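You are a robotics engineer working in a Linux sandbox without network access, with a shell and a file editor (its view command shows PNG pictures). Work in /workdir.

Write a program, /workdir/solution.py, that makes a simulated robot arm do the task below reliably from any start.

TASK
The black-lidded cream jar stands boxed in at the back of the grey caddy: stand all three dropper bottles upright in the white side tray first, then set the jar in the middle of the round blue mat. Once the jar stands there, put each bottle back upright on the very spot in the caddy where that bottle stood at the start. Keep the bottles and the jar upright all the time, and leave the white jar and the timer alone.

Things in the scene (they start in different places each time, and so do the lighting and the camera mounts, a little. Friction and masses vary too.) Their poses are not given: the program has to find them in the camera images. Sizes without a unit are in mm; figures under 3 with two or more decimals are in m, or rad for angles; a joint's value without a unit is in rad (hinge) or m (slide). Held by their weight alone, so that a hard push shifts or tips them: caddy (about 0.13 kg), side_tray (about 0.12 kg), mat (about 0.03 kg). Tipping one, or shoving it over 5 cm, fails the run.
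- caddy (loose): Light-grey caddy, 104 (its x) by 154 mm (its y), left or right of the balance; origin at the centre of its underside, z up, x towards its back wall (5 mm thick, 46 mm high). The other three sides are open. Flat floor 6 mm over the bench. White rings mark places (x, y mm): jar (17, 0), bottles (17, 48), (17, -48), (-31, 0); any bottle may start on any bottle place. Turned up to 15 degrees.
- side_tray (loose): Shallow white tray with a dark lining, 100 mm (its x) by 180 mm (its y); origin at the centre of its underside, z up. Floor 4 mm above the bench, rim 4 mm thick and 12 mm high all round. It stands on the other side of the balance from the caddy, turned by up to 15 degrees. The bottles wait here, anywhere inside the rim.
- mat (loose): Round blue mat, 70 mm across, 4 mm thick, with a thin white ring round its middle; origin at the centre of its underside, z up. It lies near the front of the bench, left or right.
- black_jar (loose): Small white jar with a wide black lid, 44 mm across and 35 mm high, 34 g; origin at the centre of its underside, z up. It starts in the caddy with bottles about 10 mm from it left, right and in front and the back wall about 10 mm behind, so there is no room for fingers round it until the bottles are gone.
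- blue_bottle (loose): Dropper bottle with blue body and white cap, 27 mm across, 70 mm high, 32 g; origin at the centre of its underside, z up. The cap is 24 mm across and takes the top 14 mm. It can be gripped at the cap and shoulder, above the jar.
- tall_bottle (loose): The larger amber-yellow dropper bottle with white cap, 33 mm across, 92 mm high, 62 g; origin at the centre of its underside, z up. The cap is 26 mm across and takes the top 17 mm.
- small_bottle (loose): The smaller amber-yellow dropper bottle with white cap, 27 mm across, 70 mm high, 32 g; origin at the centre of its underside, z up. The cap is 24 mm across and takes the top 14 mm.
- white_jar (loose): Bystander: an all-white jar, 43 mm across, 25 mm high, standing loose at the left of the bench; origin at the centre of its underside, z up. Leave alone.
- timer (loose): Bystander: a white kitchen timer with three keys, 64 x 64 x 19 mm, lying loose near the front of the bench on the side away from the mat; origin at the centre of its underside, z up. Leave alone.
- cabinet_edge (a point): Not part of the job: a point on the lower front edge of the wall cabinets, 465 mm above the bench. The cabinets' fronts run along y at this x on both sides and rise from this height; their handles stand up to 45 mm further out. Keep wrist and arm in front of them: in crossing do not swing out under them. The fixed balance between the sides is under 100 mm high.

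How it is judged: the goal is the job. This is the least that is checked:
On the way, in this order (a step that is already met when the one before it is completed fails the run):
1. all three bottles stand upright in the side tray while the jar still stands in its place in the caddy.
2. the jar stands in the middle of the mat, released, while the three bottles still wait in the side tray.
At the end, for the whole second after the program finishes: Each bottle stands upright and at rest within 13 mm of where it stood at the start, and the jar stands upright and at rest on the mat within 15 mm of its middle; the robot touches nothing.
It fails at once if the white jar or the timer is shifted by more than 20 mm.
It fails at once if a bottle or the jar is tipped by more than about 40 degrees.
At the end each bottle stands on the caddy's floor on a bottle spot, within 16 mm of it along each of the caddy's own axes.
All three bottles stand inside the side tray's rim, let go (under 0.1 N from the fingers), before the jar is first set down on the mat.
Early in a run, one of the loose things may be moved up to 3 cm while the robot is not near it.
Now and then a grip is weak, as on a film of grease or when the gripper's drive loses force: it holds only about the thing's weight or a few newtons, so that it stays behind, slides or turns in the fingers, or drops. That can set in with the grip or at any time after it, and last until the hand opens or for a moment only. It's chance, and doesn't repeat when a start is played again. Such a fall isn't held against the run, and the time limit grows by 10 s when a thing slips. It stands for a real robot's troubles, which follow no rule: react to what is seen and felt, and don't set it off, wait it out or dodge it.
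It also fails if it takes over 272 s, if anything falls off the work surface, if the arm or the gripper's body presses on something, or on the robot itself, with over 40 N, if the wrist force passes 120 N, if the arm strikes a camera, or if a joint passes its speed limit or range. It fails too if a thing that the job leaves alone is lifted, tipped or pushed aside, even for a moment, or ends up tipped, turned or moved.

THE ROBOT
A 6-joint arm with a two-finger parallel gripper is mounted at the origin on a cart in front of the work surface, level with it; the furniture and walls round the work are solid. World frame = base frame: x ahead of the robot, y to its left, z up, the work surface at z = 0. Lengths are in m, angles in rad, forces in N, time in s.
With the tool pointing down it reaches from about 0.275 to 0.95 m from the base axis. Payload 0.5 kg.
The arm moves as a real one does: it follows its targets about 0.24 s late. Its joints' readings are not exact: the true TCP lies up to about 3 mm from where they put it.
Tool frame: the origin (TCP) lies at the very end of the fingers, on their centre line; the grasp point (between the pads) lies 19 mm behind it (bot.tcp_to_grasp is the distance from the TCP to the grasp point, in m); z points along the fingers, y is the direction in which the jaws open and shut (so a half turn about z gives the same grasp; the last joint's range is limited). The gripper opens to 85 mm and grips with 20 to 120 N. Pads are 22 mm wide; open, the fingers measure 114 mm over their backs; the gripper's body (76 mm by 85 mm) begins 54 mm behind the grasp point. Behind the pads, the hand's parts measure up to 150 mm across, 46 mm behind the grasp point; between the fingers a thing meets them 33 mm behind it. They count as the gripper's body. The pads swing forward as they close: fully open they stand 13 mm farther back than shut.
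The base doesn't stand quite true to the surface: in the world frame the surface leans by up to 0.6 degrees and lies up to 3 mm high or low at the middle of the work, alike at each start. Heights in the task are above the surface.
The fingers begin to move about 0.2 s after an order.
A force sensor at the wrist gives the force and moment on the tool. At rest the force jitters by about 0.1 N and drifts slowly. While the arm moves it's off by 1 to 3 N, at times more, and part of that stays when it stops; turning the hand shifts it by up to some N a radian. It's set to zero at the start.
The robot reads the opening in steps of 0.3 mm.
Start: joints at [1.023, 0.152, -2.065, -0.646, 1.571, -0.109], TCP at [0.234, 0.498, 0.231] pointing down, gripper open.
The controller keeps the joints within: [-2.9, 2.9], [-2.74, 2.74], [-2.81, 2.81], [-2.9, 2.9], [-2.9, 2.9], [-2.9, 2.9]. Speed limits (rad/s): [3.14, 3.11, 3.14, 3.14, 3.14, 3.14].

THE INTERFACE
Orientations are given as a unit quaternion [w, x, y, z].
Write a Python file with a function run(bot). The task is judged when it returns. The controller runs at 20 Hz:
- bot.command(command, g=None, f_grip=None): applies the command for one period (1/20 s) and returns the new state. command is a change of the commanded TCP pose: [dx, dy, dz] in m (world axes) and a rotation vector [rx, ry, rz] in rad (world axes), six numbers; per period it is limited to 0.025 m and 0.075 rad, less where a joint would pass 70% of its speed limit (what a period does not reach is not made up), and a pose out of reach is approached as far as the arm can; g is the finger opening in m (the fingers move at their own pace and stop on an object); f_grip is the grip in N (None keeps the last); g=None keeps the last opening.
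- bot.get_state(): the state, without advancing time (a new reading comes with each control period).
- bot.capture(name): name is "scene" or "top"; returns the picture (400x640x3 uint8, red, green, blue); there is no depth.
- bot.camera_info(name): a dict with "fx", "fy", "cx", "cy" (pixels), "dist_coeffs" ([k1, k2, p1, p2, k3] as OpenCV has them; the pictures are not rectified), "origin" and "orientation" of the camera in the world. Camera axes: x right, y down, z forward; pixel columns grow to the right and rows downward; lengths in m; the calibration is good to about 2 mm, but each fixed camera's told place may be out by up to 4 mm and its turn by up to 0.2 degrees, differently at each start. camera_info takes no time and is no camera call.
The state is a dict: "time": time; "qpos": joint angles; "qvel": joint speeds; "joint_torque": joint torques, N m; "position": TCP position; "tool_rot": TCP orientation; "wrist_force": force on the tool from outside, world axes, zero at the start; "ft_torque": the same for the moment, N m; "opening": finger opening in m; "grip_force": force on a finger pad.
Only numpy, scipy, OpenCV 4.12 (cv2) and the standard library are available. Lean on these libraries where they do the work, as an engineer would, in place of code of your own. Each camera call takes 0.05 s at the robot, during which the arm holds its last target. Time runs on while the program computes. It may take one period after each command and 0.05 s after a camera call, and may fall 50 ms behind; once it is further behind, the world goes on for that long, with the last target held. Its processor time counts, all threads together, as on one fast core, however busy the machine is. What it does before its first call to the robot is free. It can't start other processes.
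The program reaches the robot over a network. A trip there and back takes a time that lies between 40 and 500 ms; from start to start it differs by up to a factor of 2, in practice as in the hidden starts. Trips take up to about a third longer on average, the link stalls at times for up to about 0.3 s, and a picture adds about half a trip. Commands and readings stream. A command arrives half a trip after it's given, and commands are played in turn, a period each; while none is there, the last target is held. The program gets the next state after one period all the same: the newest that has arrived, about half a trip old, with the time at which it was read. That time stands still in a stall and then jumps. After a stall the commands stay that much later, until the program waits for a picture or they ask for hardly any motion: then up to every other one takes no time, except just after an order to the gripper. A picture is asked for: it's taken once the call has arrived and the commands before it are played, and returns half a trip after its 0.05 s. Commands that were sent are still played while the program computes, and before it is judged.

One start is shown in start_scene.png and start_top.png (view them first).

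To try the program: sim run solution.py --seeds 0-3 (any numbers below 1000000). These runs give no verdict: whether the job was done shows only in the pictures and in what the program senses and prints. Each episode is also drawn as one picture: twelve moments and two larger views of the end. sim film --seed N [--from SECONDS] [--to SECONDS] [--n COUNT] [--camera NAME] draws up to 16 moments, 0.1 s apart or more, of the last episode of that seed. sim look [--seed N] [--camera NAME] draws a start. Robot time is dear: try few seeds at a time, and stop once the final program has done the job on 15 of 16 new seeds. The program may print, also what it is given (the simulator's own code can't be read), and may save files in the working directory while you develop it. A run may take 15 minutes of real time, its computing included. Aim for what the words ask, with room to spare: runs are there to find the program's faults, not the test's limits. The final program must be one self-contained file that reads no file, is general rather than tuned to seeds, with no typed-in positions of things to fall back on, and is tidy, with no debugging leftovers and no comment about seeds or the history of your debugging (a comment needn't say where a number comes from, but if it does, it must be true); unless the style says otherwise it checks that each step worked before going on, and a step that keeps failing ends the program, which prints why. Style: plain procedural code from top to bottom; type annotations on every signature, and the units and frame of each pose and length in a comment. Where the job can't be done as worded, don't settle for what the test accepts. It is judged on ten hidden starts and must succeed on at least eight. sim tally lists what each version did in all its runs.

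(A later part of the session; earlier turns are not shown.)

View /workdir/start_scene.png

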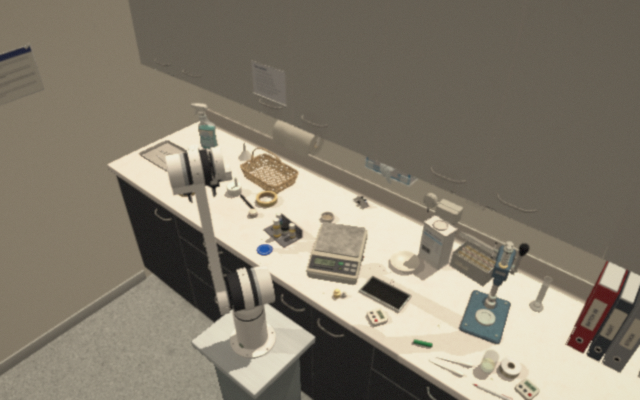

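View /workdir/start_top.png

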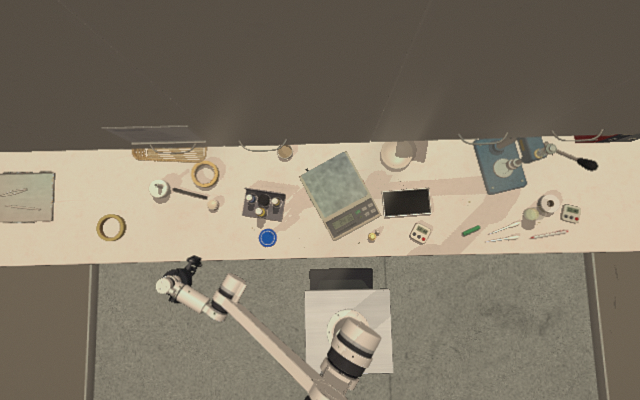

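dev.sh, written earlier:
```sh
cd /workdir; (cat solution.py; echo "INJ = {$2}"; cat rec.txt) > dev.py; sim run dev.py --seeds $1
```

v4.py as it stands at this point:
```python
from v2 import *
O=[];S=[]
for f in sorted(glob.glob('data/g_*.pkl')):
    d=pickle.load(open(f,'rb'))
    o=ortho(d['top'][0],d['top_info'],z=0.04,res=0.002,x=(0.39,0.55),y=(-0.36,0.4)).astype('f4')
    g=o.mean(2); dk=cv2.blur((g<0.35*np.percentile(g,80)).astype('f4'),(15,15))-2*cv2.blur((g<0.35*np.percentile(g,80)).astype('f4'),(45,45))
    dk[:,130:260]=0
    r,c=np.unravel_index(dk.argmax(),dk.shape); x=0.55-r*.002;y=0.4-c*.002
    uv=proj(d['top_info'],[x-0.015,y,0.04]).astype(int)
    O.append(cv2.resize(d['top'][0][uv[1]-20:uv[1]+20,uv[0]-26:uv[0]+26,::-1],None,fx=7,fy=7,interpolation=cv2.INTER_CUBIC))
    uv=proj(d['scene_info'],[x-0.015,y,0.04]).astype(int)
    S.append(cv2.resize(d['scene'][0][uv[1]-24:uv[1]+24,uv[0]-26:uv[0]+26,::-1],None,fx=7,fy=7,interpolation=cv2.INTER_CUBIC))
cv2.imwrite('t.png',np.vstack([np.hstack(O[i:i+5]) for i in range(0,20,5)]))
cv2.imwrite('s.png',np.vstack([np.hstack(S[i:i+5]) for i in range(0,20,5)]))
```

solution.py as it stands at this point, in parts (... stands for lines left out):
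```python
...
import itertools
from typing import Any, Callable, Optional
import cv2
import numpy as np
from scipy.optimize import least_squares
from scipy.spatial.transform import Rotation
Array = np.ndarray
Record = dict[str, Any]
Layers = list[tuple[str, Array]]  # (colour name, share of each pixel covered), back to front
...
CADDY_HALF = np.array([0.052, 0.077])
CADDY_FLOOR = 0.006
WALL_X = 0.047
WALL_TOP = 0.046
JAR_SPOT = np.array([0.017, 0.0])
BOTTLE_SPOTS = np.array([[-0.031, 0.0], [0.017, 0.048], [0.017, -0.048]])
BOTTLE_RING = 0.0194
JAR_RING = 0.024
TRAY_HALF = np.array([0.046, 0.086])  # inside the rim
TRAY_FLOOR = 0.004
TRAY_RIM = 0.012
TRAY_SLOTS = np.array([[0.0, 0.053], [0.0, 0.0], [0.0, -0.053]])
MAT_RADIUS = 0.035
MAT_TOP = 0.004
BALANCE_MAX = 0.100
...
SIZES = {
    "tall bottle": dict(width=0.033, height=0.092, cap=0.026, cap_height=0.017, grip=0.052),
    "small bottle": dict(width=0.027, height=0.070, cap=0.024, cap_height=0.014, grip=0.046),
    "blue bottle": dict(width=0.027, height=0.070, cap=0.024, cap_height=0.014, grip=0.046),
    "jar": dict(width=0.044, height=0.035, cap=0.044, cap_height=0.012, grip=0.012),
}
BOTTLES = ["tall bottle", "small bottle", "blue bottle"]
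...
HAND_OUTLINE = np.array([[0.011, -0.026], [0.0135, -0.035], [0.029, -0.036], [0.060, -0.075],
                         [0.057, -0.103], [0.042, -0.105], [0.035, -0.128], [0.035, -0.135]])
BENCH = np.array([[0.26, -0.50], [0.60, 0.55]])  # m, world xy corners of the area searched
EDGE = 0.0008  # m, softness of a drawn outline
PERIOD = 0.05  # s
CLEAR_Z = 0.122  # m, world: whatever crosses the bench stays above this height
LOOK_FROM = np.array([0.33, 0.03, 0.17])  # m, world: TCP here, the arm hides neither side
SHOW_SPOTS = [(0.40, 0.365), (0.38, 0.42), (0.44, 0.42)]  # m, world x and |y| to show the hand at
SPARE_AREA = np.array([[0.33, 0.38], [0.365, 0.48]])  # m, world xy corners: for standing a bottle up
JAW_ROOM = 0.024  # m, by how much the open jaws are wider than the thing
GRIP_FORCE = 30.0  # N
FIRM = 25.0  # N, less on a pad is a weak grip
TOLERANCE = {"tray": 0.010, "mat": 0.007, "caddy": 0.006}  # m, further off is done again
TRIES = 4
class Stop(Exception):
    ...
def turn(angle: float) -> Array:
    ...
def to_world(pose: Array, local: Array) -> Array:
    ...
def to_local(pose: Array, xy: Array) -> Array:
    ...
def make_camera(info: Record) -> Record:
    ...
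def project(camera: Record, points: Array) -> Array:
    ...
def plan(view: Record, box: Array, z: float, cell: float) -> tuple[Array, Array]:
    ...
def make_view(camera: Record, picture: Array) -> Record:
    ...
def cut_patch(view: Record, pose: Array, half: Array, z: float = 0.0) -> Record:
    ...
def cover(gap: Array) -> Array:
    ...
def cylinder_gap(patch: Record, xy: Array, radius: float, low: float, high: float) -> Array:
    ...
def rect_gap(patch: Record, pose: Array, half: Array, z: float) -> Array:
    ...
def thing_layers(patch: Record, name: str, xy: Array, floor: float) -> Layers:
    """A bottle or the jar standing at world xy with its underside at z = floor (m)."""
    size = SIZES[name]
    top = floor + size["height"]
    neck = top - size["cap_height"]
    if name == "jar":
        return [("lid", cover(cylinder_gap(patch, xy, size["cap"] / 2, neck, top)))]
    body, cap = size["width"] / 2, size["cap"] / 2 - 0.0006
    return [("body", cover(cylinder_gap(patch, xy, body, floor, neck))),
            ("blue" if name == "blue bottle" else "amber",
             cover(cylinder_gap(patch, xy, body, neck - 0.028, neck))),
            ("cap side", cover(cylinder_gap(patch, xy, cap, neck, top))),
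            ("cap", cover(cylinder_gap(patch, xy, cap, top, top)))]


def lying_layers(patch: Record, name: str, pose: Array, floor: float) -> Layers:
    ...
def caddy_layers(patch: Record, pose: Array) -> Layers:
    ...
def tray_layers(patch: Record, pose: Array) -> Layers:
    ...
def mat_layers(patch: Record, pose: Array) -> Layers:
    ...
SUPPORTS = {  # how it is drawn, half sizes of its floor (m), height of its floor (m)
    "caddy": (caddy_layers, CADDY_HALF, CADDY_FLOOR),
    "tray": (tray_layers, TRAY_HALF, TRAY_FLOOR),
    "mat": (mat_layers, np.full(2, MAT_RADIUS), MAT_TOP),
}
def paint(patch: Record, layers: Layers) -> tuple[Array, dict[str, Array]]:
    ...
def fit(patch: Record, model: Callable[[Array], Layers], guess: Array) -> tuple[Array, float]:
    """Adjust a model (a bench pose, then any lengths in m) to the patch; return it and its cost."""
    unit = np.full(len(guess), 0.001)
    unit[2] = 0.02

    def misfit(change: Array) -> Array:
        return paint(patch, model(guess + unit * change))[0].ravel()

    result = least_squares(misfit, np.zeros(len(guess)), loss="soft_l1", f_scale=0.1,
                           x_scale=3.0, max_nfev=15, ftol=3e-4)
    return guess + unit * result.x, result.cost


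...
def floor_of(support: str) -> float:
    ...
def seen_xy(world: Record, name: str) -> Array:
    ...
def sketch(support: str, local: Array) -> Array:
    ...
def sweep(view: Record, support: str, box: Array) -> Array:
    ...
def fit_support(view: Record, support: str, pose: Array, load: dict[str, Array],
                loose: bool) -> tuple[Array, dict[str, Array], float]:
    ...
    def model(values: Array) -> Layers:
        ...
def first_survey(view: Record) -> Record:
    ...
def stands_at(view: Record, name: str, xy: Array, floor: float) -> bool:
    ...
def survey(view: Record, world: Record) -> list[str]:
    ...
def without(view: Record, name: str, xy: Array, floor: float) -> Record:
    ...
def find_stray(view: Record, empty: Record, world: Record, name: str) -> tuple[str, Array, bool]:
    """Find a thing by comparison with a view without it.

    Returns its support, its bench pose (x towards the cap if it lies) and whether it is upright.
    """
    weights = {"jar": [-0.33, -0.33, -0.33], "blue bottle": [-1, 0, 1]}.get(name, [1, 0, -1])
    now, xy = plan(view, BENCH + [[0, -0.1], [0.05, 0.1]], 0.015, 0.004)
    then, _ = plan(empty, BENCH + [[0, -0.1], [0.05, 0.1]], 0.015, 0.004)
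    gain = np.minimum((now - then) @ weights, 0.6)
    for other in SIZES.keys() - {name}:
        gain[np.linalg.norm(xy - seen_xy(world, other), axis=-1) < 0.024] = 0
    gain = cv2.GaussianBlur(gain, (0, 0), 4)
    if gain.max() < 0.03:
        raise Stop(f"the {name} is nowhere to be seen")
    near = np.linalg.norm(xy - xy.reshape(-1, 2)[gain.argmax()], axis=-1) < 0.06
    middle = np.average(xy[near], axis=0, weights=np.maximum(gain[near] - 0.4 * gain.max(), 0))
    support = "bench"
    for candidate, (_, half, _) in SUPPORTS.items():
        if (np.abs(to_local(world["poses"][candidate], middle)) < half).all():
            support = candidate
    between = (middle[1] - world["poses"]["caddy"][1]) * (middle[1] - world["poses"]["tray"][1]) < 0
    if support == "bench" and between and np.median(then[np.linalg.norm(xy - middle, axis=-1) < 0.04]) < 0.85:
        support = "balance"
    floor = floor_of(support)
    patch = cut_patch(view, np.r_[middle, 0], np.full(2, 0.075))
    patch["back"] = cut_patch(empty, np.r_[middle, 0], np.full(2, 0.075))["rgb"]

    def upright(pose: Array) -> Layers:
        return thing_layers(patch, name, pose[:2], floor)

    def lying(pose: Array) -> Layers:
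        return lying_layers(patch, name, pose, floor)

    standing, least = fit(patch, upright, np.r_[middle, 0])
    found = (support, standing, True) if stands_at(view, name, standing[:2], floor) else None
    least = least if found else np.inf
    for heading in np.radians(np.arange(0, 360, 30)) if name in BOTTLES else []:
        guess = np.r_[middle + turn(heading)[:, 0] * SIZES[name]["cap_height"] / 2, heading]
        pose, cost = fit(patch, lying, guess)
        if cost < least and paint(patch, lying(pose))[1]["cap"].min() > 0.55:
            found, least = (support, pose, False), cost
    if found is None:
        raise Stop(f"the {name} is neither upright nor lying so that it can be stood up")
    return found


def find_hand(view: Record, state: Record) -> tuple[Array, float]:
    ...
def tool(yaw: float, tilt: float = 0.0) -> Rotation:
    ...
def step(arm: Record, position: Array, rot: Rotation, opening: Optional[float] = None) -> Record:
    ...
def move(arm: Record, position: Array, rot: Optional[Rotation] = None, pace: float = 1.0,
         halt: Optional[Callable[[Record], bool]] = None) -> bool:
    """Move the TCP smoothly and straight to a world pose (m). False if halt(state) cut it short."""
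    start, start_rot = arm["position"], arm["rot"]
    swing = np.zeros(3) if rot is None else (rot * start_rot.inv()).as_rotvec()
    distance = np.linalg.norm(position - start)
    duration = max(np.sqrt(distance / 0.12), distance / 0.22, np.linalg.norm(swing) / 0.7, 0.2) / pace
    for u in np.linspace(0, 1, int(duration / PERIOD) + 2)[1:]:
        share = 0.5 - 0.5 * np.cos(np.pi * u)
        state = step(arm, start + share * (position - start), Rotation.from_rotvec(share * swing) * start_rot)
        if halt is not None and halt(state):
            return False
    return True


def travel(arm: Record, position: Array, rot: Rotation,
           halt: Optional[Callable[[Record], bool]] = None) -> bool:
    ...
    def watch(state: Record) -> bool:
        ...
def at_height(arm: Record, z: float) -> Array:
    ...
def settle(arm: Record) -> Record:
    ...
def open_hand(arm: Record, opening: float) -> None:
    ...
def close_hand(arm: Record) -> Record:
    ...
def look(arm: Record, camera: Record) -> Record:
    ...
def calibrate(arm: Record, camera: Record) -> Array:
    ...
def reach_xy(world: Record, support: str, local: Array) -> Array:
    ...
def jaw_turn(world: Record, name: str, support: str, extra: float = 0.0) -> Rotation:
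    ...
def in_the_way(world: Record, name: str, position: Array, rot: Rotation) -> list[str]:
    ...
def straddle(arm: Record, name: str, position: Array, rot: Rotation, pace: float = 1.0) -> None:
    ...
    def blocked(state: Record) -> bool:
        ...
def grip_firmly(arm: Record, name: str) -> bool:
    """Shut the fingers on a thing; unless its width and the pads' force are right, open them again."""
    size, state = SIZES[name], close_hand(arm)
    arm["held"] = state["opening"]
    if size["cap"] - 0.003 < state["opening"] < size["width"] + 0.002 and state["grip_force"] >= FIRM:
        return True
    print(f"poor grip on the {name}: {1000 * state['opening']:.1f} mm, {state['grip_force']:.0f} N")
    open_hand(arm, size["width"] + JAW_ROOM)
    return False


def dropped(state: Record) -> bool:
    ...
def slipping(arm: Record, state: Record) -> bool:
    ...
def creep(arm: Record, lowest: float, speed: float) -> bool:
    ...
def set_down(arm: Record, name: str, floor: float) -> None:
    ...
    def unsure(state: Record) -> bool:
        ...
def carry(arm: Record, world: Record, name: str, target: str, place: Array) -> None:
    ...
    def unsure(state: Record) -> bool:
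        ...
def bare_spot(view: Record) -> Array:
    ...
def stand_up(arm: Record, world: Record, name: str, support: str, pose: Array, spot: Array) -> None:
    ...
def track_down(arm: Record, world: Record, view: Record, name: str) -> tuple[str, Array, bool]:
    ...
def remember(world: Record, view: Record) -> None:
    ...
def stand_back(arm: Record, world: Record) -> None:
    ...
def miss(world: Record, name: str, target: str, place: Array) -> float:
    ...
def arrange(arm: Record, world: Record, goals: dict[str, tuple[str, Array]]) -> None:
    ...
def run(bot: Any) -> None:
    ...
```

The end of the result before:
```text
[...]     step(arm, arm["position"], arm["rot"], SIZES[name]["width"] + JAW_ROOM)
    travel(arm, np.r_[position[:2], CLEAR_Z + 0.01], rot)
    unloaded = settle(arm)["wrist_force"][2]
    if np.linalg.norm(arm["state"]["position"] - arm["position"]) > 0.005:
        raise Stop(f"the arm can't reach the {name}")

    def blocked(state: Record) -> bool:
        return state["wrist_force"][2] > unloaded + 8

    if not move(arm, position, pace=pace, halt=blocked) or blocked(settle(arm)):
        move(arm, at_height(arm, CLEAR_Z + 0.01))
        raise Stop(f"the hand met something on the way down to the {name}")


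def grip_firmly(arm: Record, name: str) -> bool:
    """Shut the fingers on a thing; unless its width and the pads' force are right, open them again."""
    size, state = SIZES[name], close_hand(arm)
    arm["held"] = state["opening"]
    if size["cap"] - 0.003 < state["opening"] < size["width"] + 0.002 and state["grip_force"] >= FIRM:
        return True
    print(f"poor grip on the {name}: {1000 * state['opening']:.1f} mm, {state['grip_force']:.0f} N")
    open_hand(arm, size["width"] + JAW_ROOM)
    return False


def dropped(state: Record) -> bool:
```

```bash
cd /workdir; python3 - <<'E'
s=open('solution.py').read()
s=s.replace('''    if size["cap"] - 0.003 < state["opening"] < size["width"] + 0.002 and state["grip_force"] >= FIRM:''','''    widest = max(size["width"], SIZES["tall bottle"]["width"])  # m; the amber bottles look alike
    if size["cap"] - 0.003 < state["opening"] < widest + 0.002 and state["grip_force"] >= FIRM:''')
s=s.replace('''size["cap"] / 2 - 0.0006
''','''size["cap"] / 2 - 0.0006  # m, radii as they appear
''').replace("top = floor + size[\"height\"]\n","top = floor + size[\"height\"]  # m, world z, as is neck\n")
s=s.replace("    unit = np.full(len(guess), 0.001)\n    unit[2] = 0.02\n","    unit = np.full(len(guess), 0.001)  # m\n    unit[2] = 0.02  # rad\n")
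s=s.replace('''    start, start_rot = arm["position"], arm["rot"]
''','''    start, start_rot = arm["position"], arm["rot"]  # TCP, world, m
''').replace("    duration = max(","    # In s: keeps to about 0.6 m/s^2, 0.35 m/s and 1.1 rad/s at pace 1.\n    duration = max(")
s=s.replace('''weights=np.maximum(gain[near] - 0.4 * gain.max(), 0))
''','''weights=np.maximum(gain[near] - 0.4 * gain.max(), 0))  # world, m
''')
open('solution.py','w').write(s)
E
cat > t3.py <<'E'
from solution import *
import pickle,glob
for f in sorted(glob.glob('data/g_*.pkl')):
    d=pickle.load(open(f,'rb')); v=make_view(make_camera(d['top_info']),d['top'][0]); w=first_survey(v)
    print([n[:2]+str(np.linalg.norm(BOTTLE_SPOTS-w['homes'][n],axis=1).argmin())+' %.1f'%(1e3*np.linalg.norm(BOTTLE_SPOTS-w['homes'][n],axis=1).min()) for n in BOTTLES],survey(v,w))
E
OMP_NUM_THREADS=1 python3 t3.py; sim run solution.py --seeds 100-103 | tee f1.txt
```

```text
['ta2 3.5', 'sm1 2.8', 'bl0 1.9'] []
['ta2 1.4', 'sm0 3.4', 'bl1 0.6'] []
['ta0 2.3', 'sm1 1.5', 'bl2 0.7'] []
['ta0 2.6', 'sm2 1.9', 'bl1 2.9'] []
['ta2 0.7', 'sm1 2.2', 'bl0 2.4'] []
['ta0 1.9', 'sm2 1.4', 'bl1 1.2'] []
['ta2 1.9', 'sm1 1.0', 'bl0 2.5'] []
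['ta1 1.2', 'sm0 0.5', 'bl2 2.4'] []
['ta2 2.3', 'sm0 5.3', 'bl1 3.3'] []
['ta0 1.1', 'sm1 2.0', 'bl2 1.3'] []
['ta0 3.6', 'sm2 3.3', 'bl1 4.8'] []
['ta0 1.4', 'sm1 0.9', 'bl2 1.1'] []
['ta1 3.2', 'sm2 1.1', 'bl0 2.4'] []
['ta2 0.7', 'sm0 3.5', 'bl1 1.4'] []
['ta0 1.8', 'sm1 1.3', 'bl2 1.3'] []
['ta2 1.2', 'sm1 3.1', 'bl0 1.5'] []
['ta0 0.8', 'sm1 1.8', 'bl2 2.0'] []
['ta2 2.0', 'sm0 1.0', 'bl1 2.2'] []
['ta1 2.0', 'sm2 3.4', 'bl0 1.4'] []
['ta1 0.3', 'sm2 2.4', 'bl0 2.4'] []
seed 100: ran (149.16 s, 1.28 s of it while the program computed)
  peaks (forces smoothed over 0.04 s; joint_speed as a share of its limit): {'wrist_N': 22.2, 'joint_speed': 0.49}
  printed:
    tall bottle on the tray, 2.9 mm off; small bottle on the tray, 2.0 mm off; blue bottle on the tray, 1.6 mm off
    tall bottle on the tray, 2.9 mm off; small bottle on the tray, 2.0 mm off; blue bottle on the tray, 1.6 mm off; jar on the mat, 2.1 mm off
    jar on the mat, 2.1 mm off; blue bottle on the caddy, 1.2 mm off; small bottle on the caddy, 1.2 mm off; tall bottle on the caddy, 1.5 mm off
    done
seed 101: ran (146.21 s, 1.3 s of it while the program computed)
  peaks (forces smoothed over 0.04 s; joint_speed as a share of its limit): {'wrist_N': 21.72, 'joint_speed': 0.4}
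  printed:
    tall bottle on the tray, 1.0 mm off; small bottle on the tray, 0.8 mm off; blue bottle on the tray, 1.4 mm off
    tall bottle on the tray, 0.9 mm off; small bottle on the tray, 0.8 mm off; blue bottle on the tray, 1.4 mm off; jar on the mat, 2.6 mm off
    jar on the mat, 2.7 mm off; blue bottle on the caddy, 3.4 mm off; small bottle on the caddy, 2.7 mm off; tall bottle on the caddy, 2.4 mm off
    done
seed 102: ran (145.74 s, 1.57 s of it while the program computed)
  peaks (forces smoothed over 0.04 s; joint_speed as a share of its limit): {'wrist_N': 22.44, 'joint_speed': 0.43}
  printed:
    tall bottle on the tray, 1.7 mm off; small bottle on the tray, 2.1 mm off; blue bottle on the tray, 1.6 mm off
    tall bottle on the tray, 1.7 mm off; small bottle on the tray, 2.1 mm off; blue bottle on the tray, 1.6 mm off; jar on the mat, 1.1 mm off
    jar on the mat, 1.0 mm off; blue bottle on the caddy, 2.4 mm off; small bottle on the caddy, 2.9 mm off; tall bottle on the caddy, 2.5 mm off
    done
seed 103: ran (154.14 s, 1.33 s of it while the program computed)
  peaks (forces smoothed over 0.04 s; joint_speed as a share of its limit): {'wrist_N': 21.96, 'joint_speed': 0.46}
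  printed:
    tall bottle on the tray, 2.5 mm off; small bottle on the tray, 2.8 mm off; blue bottle on the tray, 2.8 mm off
    tall bottle on the tray, 2.5 mm off; small bottle on the tray, 2.8 mm off; blue bottle on the tray, 2.8 mm off; jar on the mat, 2.5 mm off
    jar on the mat, 2.4 mm off; blue bottle on the caddy, 3.8 mm off; small bottle on the caddy, 4.1 mm off; tall bottle on the caddy, 4.1 mm off
    done
seed 100 drawn, picture: /workdir/pics/film_58_100.png
seed 101 drawn, picture: /workdir/pics/film_58_101.png
seed 102 drawn, picture: /workdir/pics/film_58_102.png
seed 103 drawn, picture: /workdir/pics/film_58_103.png
4 run
```

View /workdir/pics/film_58_103.png

```bash
cd /workdir; sim run solution.py --seeds 104-109 | tee f2.txt | grep -v -e "^    tall bottle on the tray" -e printed -e drawn
```

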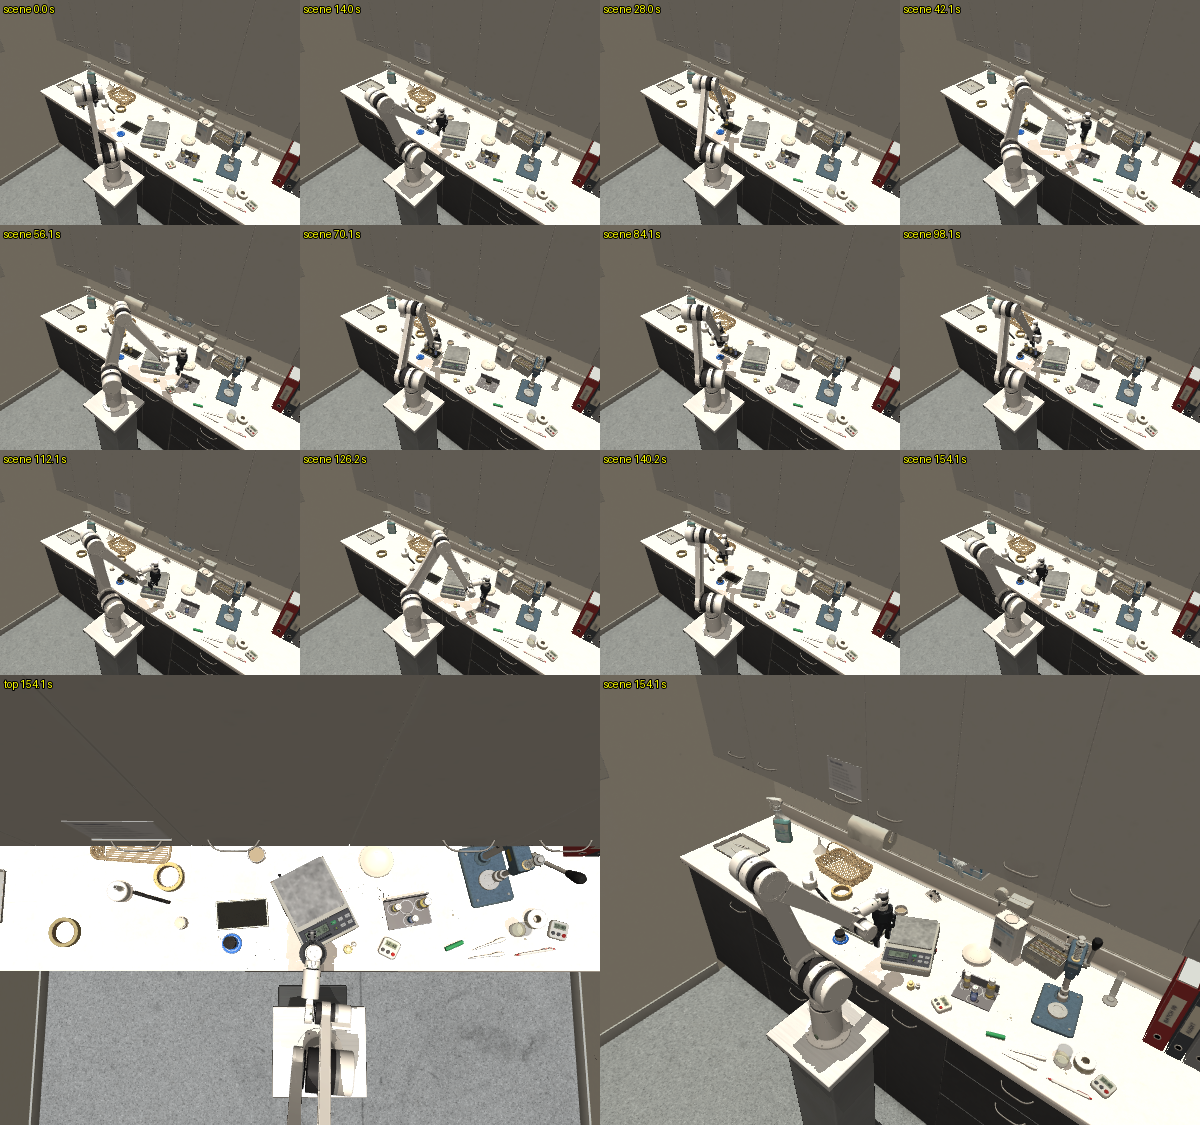

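```text
seed 104: ran (143.66 s, 1.25 s of it while the program computed)
  peaks (forces smoothed over 0.04 s; joint_speed as a share of its limit): {'wrist_N': 21.03, 'joint_speed': 0.43}
    jar on the mat, 4.0 mm off; blue bottle on the caddy, 1.1 mm off; small bottle on the caddy, 1.4 mm off; tall bottle on the caddy, 1.7 mm off
    done
seed 105: ran (156.98 s, 1.4 s of it while the program computed)
  peaks (forces smoothed over 0.04 s; joint_speed as a share of its limit): {'wrist_N': 23.74, 'joint_speed': 0.44}
    jar on the mat, 3.1 mm off; blue bottle on the caddy, 3.0 mm off; small bottle on the caddy, 3.6 mm off; tall bottle on the caddy, 2.7 mm off
    done
seed 106: ran (142.92 s, 1.41 s of it while the program computed)
  peaks (forces smoothed over 0.04 s; joint_speed as a share of its limit): {'wrist_N': 20.27, 'joint_speed': 0.41}
    jar on the mat, 1.1 mm off; blue bottle on the caddy, 2.0 mm off; small bottle on the caddy, 2.1 mm off; tall bottle on the caddy, 1.7 mm off
    done
seed 107: ran (152.73 s, 1.35 s of it while the program computed)
  peaks (forces smoothed over 0.04 s; joint_speed as a share of its limit): {'wrist_N': 20.95, 'joint_speed': 0.45}
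    jar on the mat, 2.0 mm off; blue bottle on the caddy, 1.6 mm off; small bottle on the caddy, 2.5 mm off; tall bottle on the caddy, 1.1 mm off
    done
seed 108: ran (145.25 s, 1.32 s of it while the program computed)
  peaks (forces smoothed over 0.04 s; joint_speed as a share of its limit): {'wrist_N': 19.11, 'joint_speed': 0.45}
    jar on the mat, 3.1 mm off; blue bottle on the caddy, 3.2 mm off; small bottle on the caddy, 3.4 mm off; tall bottle on the caddy, 1.8 mm off
    done
seed 109: ran (167.03 s, 1.35 s of it while the program computed)
  peaks (forces smoothed over 0.04 s; joint_speed as a share of its limit): {'wrist_N': 19.98, 'joint_speed': 0.47}
    the jar slips on lifting; putting it down again
    the grip on the jar has given; setting it down slowly
    the jar isn't in its place; trying again
    jar on the mat, 0.6 mm off; blue bottle on the caddy, 3.6 mm off; small bottle on the caddy, 5.0 mm off; tall bottle on the caddy, 3.3 mm off
    done
6 run
```

```bash
cd /workdir; sim run solution.py --seeds 110-115 | tee f3.txt | grep -v -e "^    tall bottle on the tray" -e printed -e drawn; sim tally | tail -8
python3 - <<'E'
import cv2,glob,numpy as np
O=[]
for s in range(100,116):
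    im=cv2.imread(sorted(glob.glob('pics/film_*_%d.png'%s))[-1])
    a=cv2.resize(im[870:975,160:450],None,fx=2,fy=2,interpolation=cv2.INTER_CUBIC); cv2.putText(a,str(s),(2,16),0,.6,(0,0,255),2); O.append(a)
O+=[O[0]*0]*2
cv2.imwrite('t.png',np.vstack([np.hstack(O[i:i+3]) for i in range(0,18,3)]))
E
```

View /workdir/t.png

```text
seed 110: ran (156.74 s, 1.31 s of it while the program computed)
  peaks (forces smoothed over 0.04 s; joint_speed as a share of its limit): {'wrist_N': 22.53, 'joint_speed': 0.46}
    the jar slips on lifting; putting it down again
    the grip on the jar has given; setting it down slowly
    the jar isn't in its place; trying again
    jar on the mat, 1.9 mm off; blue bottle on the caddy, 3.0 mm off; small bottle on the caddy, 2.6 mm off; tall bottle on the caddy, 1.6 mm off
    done
seed 111: ran (148.11 s, 1.12 s of it while the program computed)
  peaks (forces smoothed over 0.04 s; joint_speed as a share of its limit): {'wrist_N': 20.07, 'joint_speed': 0.43}
    jar on the mat, 1.7 mm off; blue bottle on the caddy, 0.6 mm off; small bottle on the caddy, 0.5 mm off; tall bottle on the caddy, 0.9 mm off
    done
seed 112: ran (146.1 s, 1.18 s of it while the program computed)
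  peaks (forces smoothed over 0.04 s; joint_speed as a share of its limit): {'wrist_N': 19.4, 'joint_speed': 0.46}
    jar on the mat, 2.2 mm off; blue bottle on the caddy, 0.7 mm off; small bottle on the caddy, 0.7 mm off; tall bottle on the caddy, 1.4 mm off
    done
seed 113: ran (155.66 s, 1.42 s of it while the program computed)
  peaks (forces smoothed over 0.04 s; joint_speed as a share of its limit): {'wrist_N': 25.53, 'joint_speed': 0.42}
    jar on the mat, 2.8 mm off; blue bottle on the caddy, 2.4 mm off; small bottle on the caddy, 1.9 mm off; tall bottle on the caddy, 2.4 mm off
    done
seed 114: ran (151.82 s, 1.34 s of it while the program computed)
  peaks (forces smoothed over 0.04 s; joint_speed as a share of its limit): {'wrist_N': 22.23, 'joint_speed': 0.41}
    jar on the mat, 2.5 mm off; blue bottle on the caddy, 2.6 mm off; small bottle on the caddy, 3.5 mm off; tall bottle on the caddy, 2.8 mm off
    done
seed 115: ran (146.18 s, 1.37 s of it while the program computed)
  peaks (forces smoothed over 0.04 s; joint_speed as a share of its limit): {'wrist_N': 20.22, 'joint_speed': 0.4}
    jar on the mat, 2.7 mm off; blue bottle on the caddy, 3.7 mm off; small bottle on the caddy, 4.1 mm off; tall bottle on the caddy, 3.9 mm off
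    done
6 run
version 4, dev.py: 3 runs, on seeds 0-2; peak wrist force 29 N, highest fall 0 mm, largest shift of a thing to be left alone 4 mm
version 5, dev.py: 8 runs, on seeds 3-10; peak wrist force 26 N, highest fall 0 mm, largest shift of a thing to be left alone 8 mm
version 6, cal.py: 8 runs, on seeds 3-10; peak wrist force 1 N, highest fall 0 mm, largest shift of a thing to be left alone 0 mm
version 7, dev.py: 4 runs, on seeds 3-6; peak wrist force 54 N, highest fall 95 mm, largest shift of a thing to be left alone 597 mm
version 8, dev.py: 4 runs, on seeds 3-6; peak wrist force 25 N, highest fall 90 mm, largest shift of a thing to be left alone 636 mm
version 9, dev.py: 4 runs, on seeds 3-6; peak wrist force 84 N, highest fall 81 mm, largest shift of a thing to be left alone 656 mm
version 10, dev.py: 2 runs, on seeds 5-6; peak wrist force 45 N, highest fall 22 mm, largest shift of a thing to be left alone 654 mm
version 11, solution.py as it stands: 16 runs, on seeds 100-115; peak wrist force 26 N, highest fall 0 mm, largest shift of a thing to be left alone 5 mm
```

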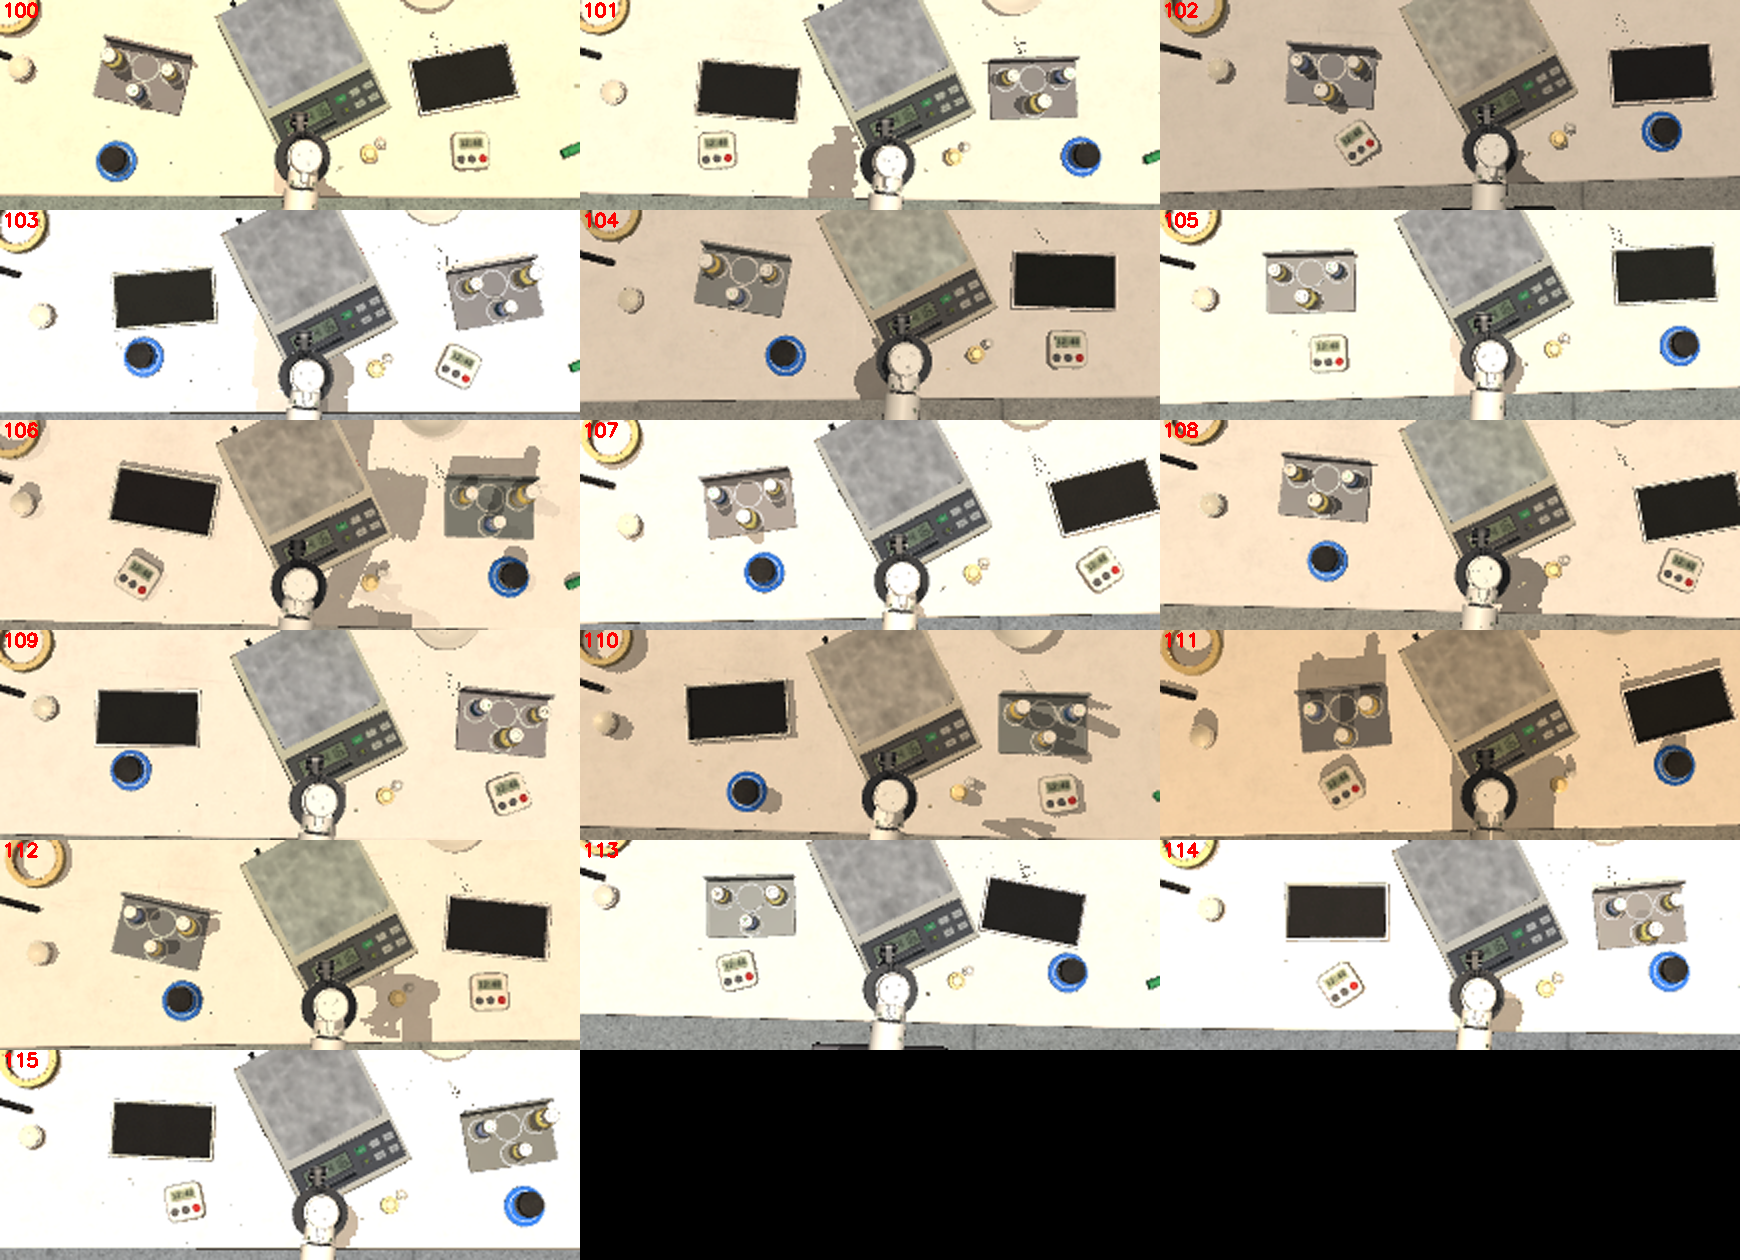

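```bash
cd /workdir; python3 - <<'E'
import subprocess,cv2,numpy as np
O=[]
for s in range(100,116):
    p=subprocess.run(['sim','film','--seed',str(s),'--n','2','--camera','top'],capture_output=True,text=True).stdout.split()[-1]
    im=cv2.imread(p); h,w=im.shape[:2]
    if s==100: print(im.shape); cv2.imwrite('s.png',im)
    O.append(im)
import pickle; pickle.dump(O,open('data/ends.pkl','wb'))
E
```

View /workdir/s.png

```text
(450, 1200, 3)
```

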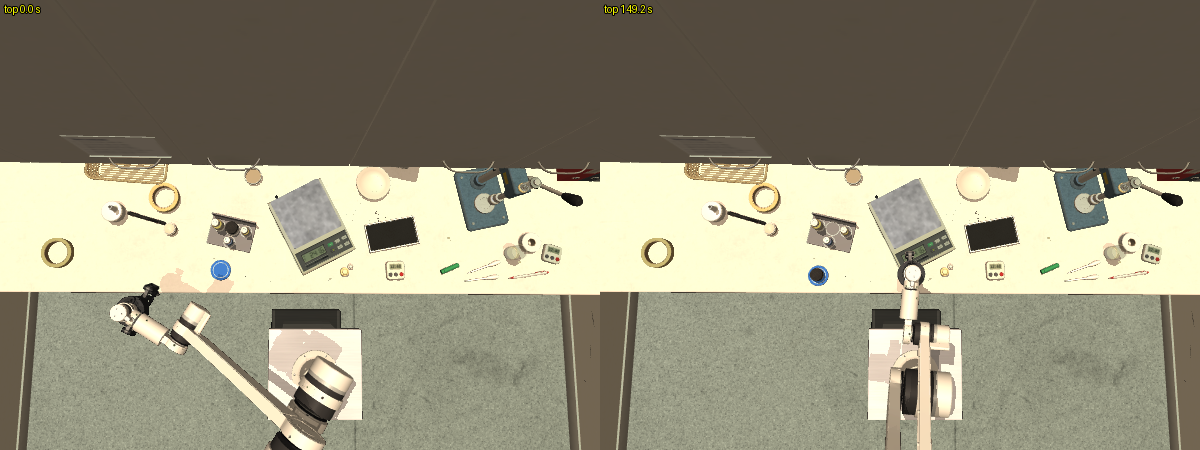

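```bash
cd /workdir; python3 - <<'E'
import pickle,cv2,numpy as np
O=[]
for s,im in zip(range(100,116),pickle.load(open('data/ends.pkl','rb'))):
    a,b=im[195:300,150:450],im[195:300,750:1050]; d=cv2.absdiff(a,b).max(2)
    o=(cv2.cvtColor(cv2.cvtColor(b,6),8)*0.7).astype('u1'); o[d>14]=(0,0,255)
    o=cv2.resize(o,None,fx=2,fy=2,interpolation=0); cv2.putText(o,str(s),(2,16),0,.6,(255,0,0),2); O.append(o)
O+=[O[0]*0]*2
cv2.imwrite('t.png',np.vstack([np.hstack(O[i:i+3]) for i in range(0,18,3)]))
E
grep -n -i -E "dbg|seed|lambda|open\(" solution.py; mkdir -p dev; mv v*.py t[123].py an.py cal.py dev.py dev.sh ex1.py grab.py rec.txt replay.py *.txt s.png dev/ 2>/dev/null; ls
```

View /workdir/t.png

```text
data
dev
pics
solution.py
start_scene.png
start_top.png
t.png
```

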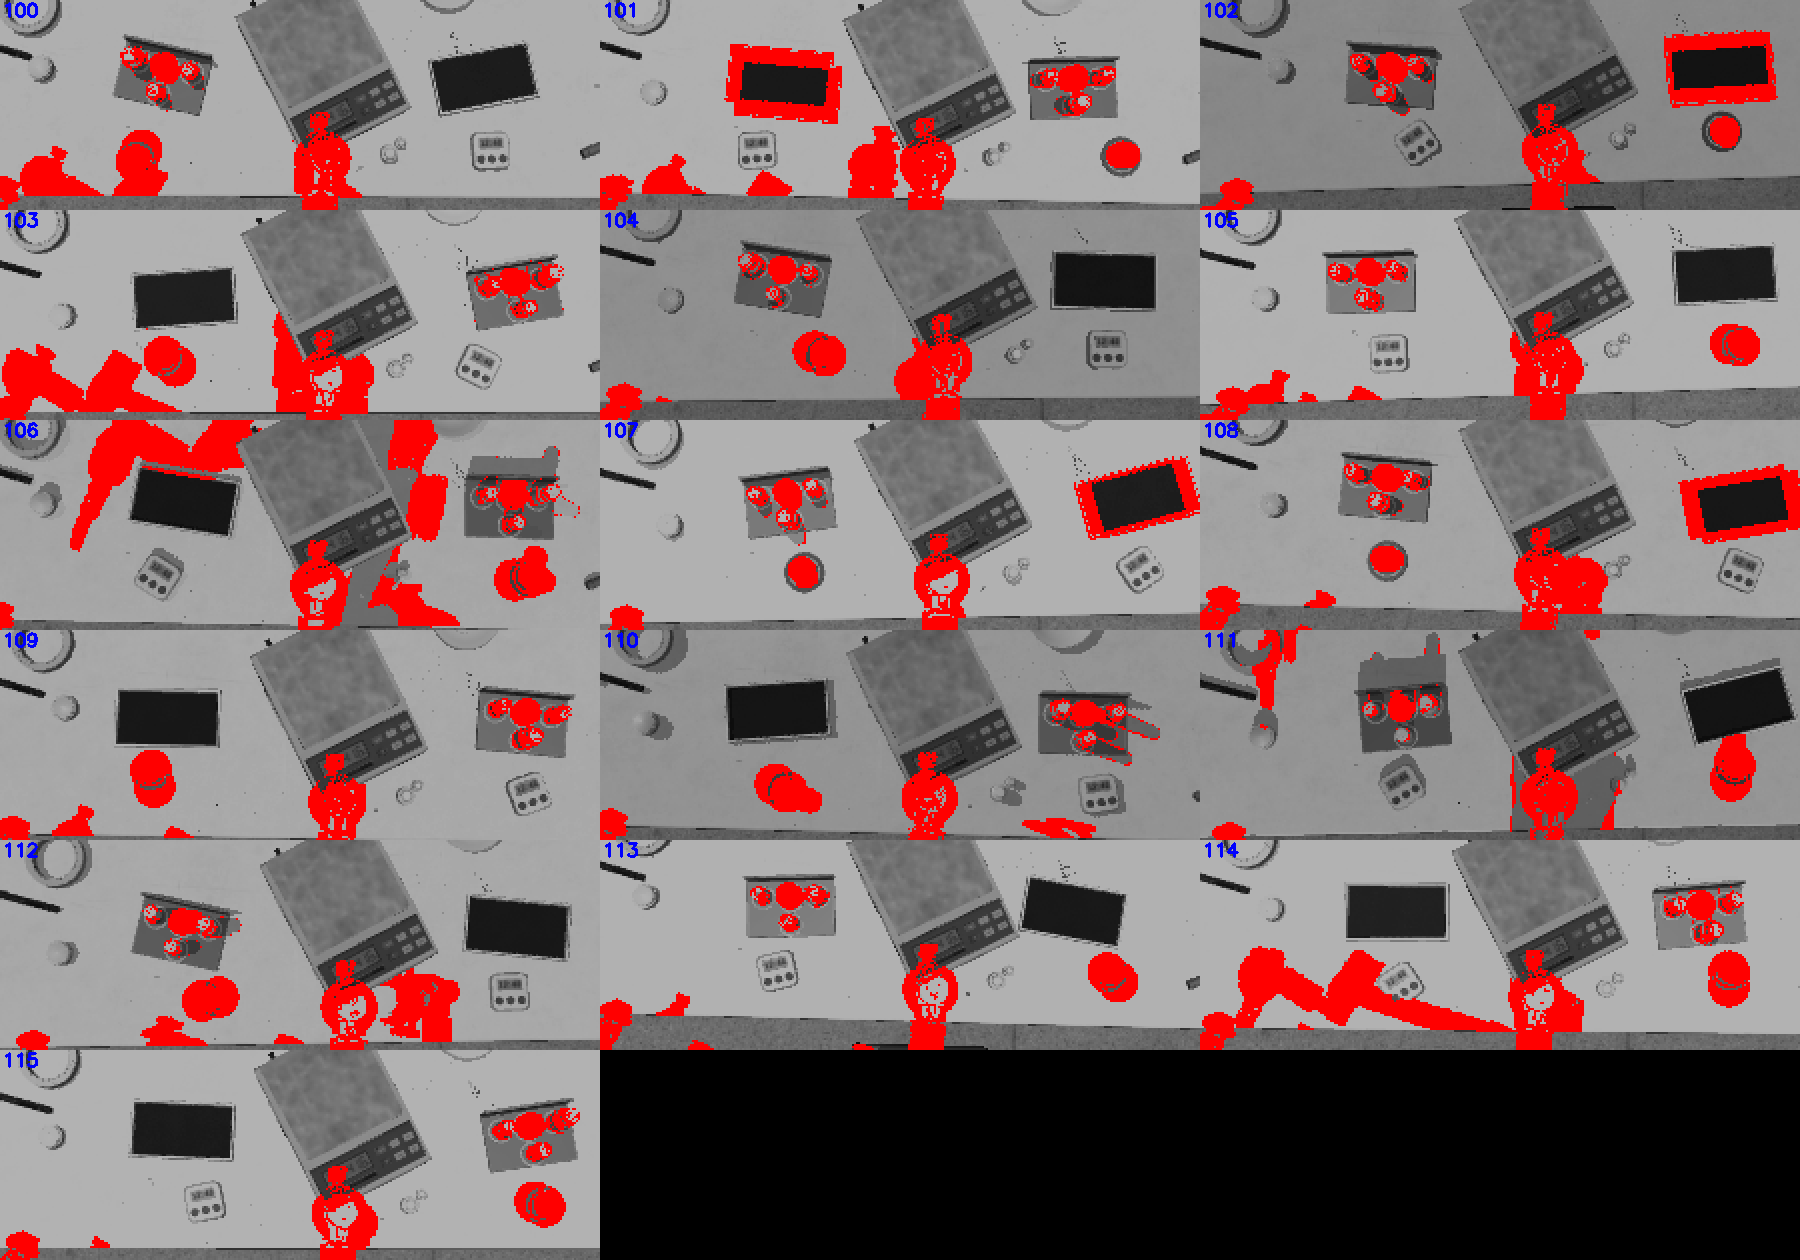

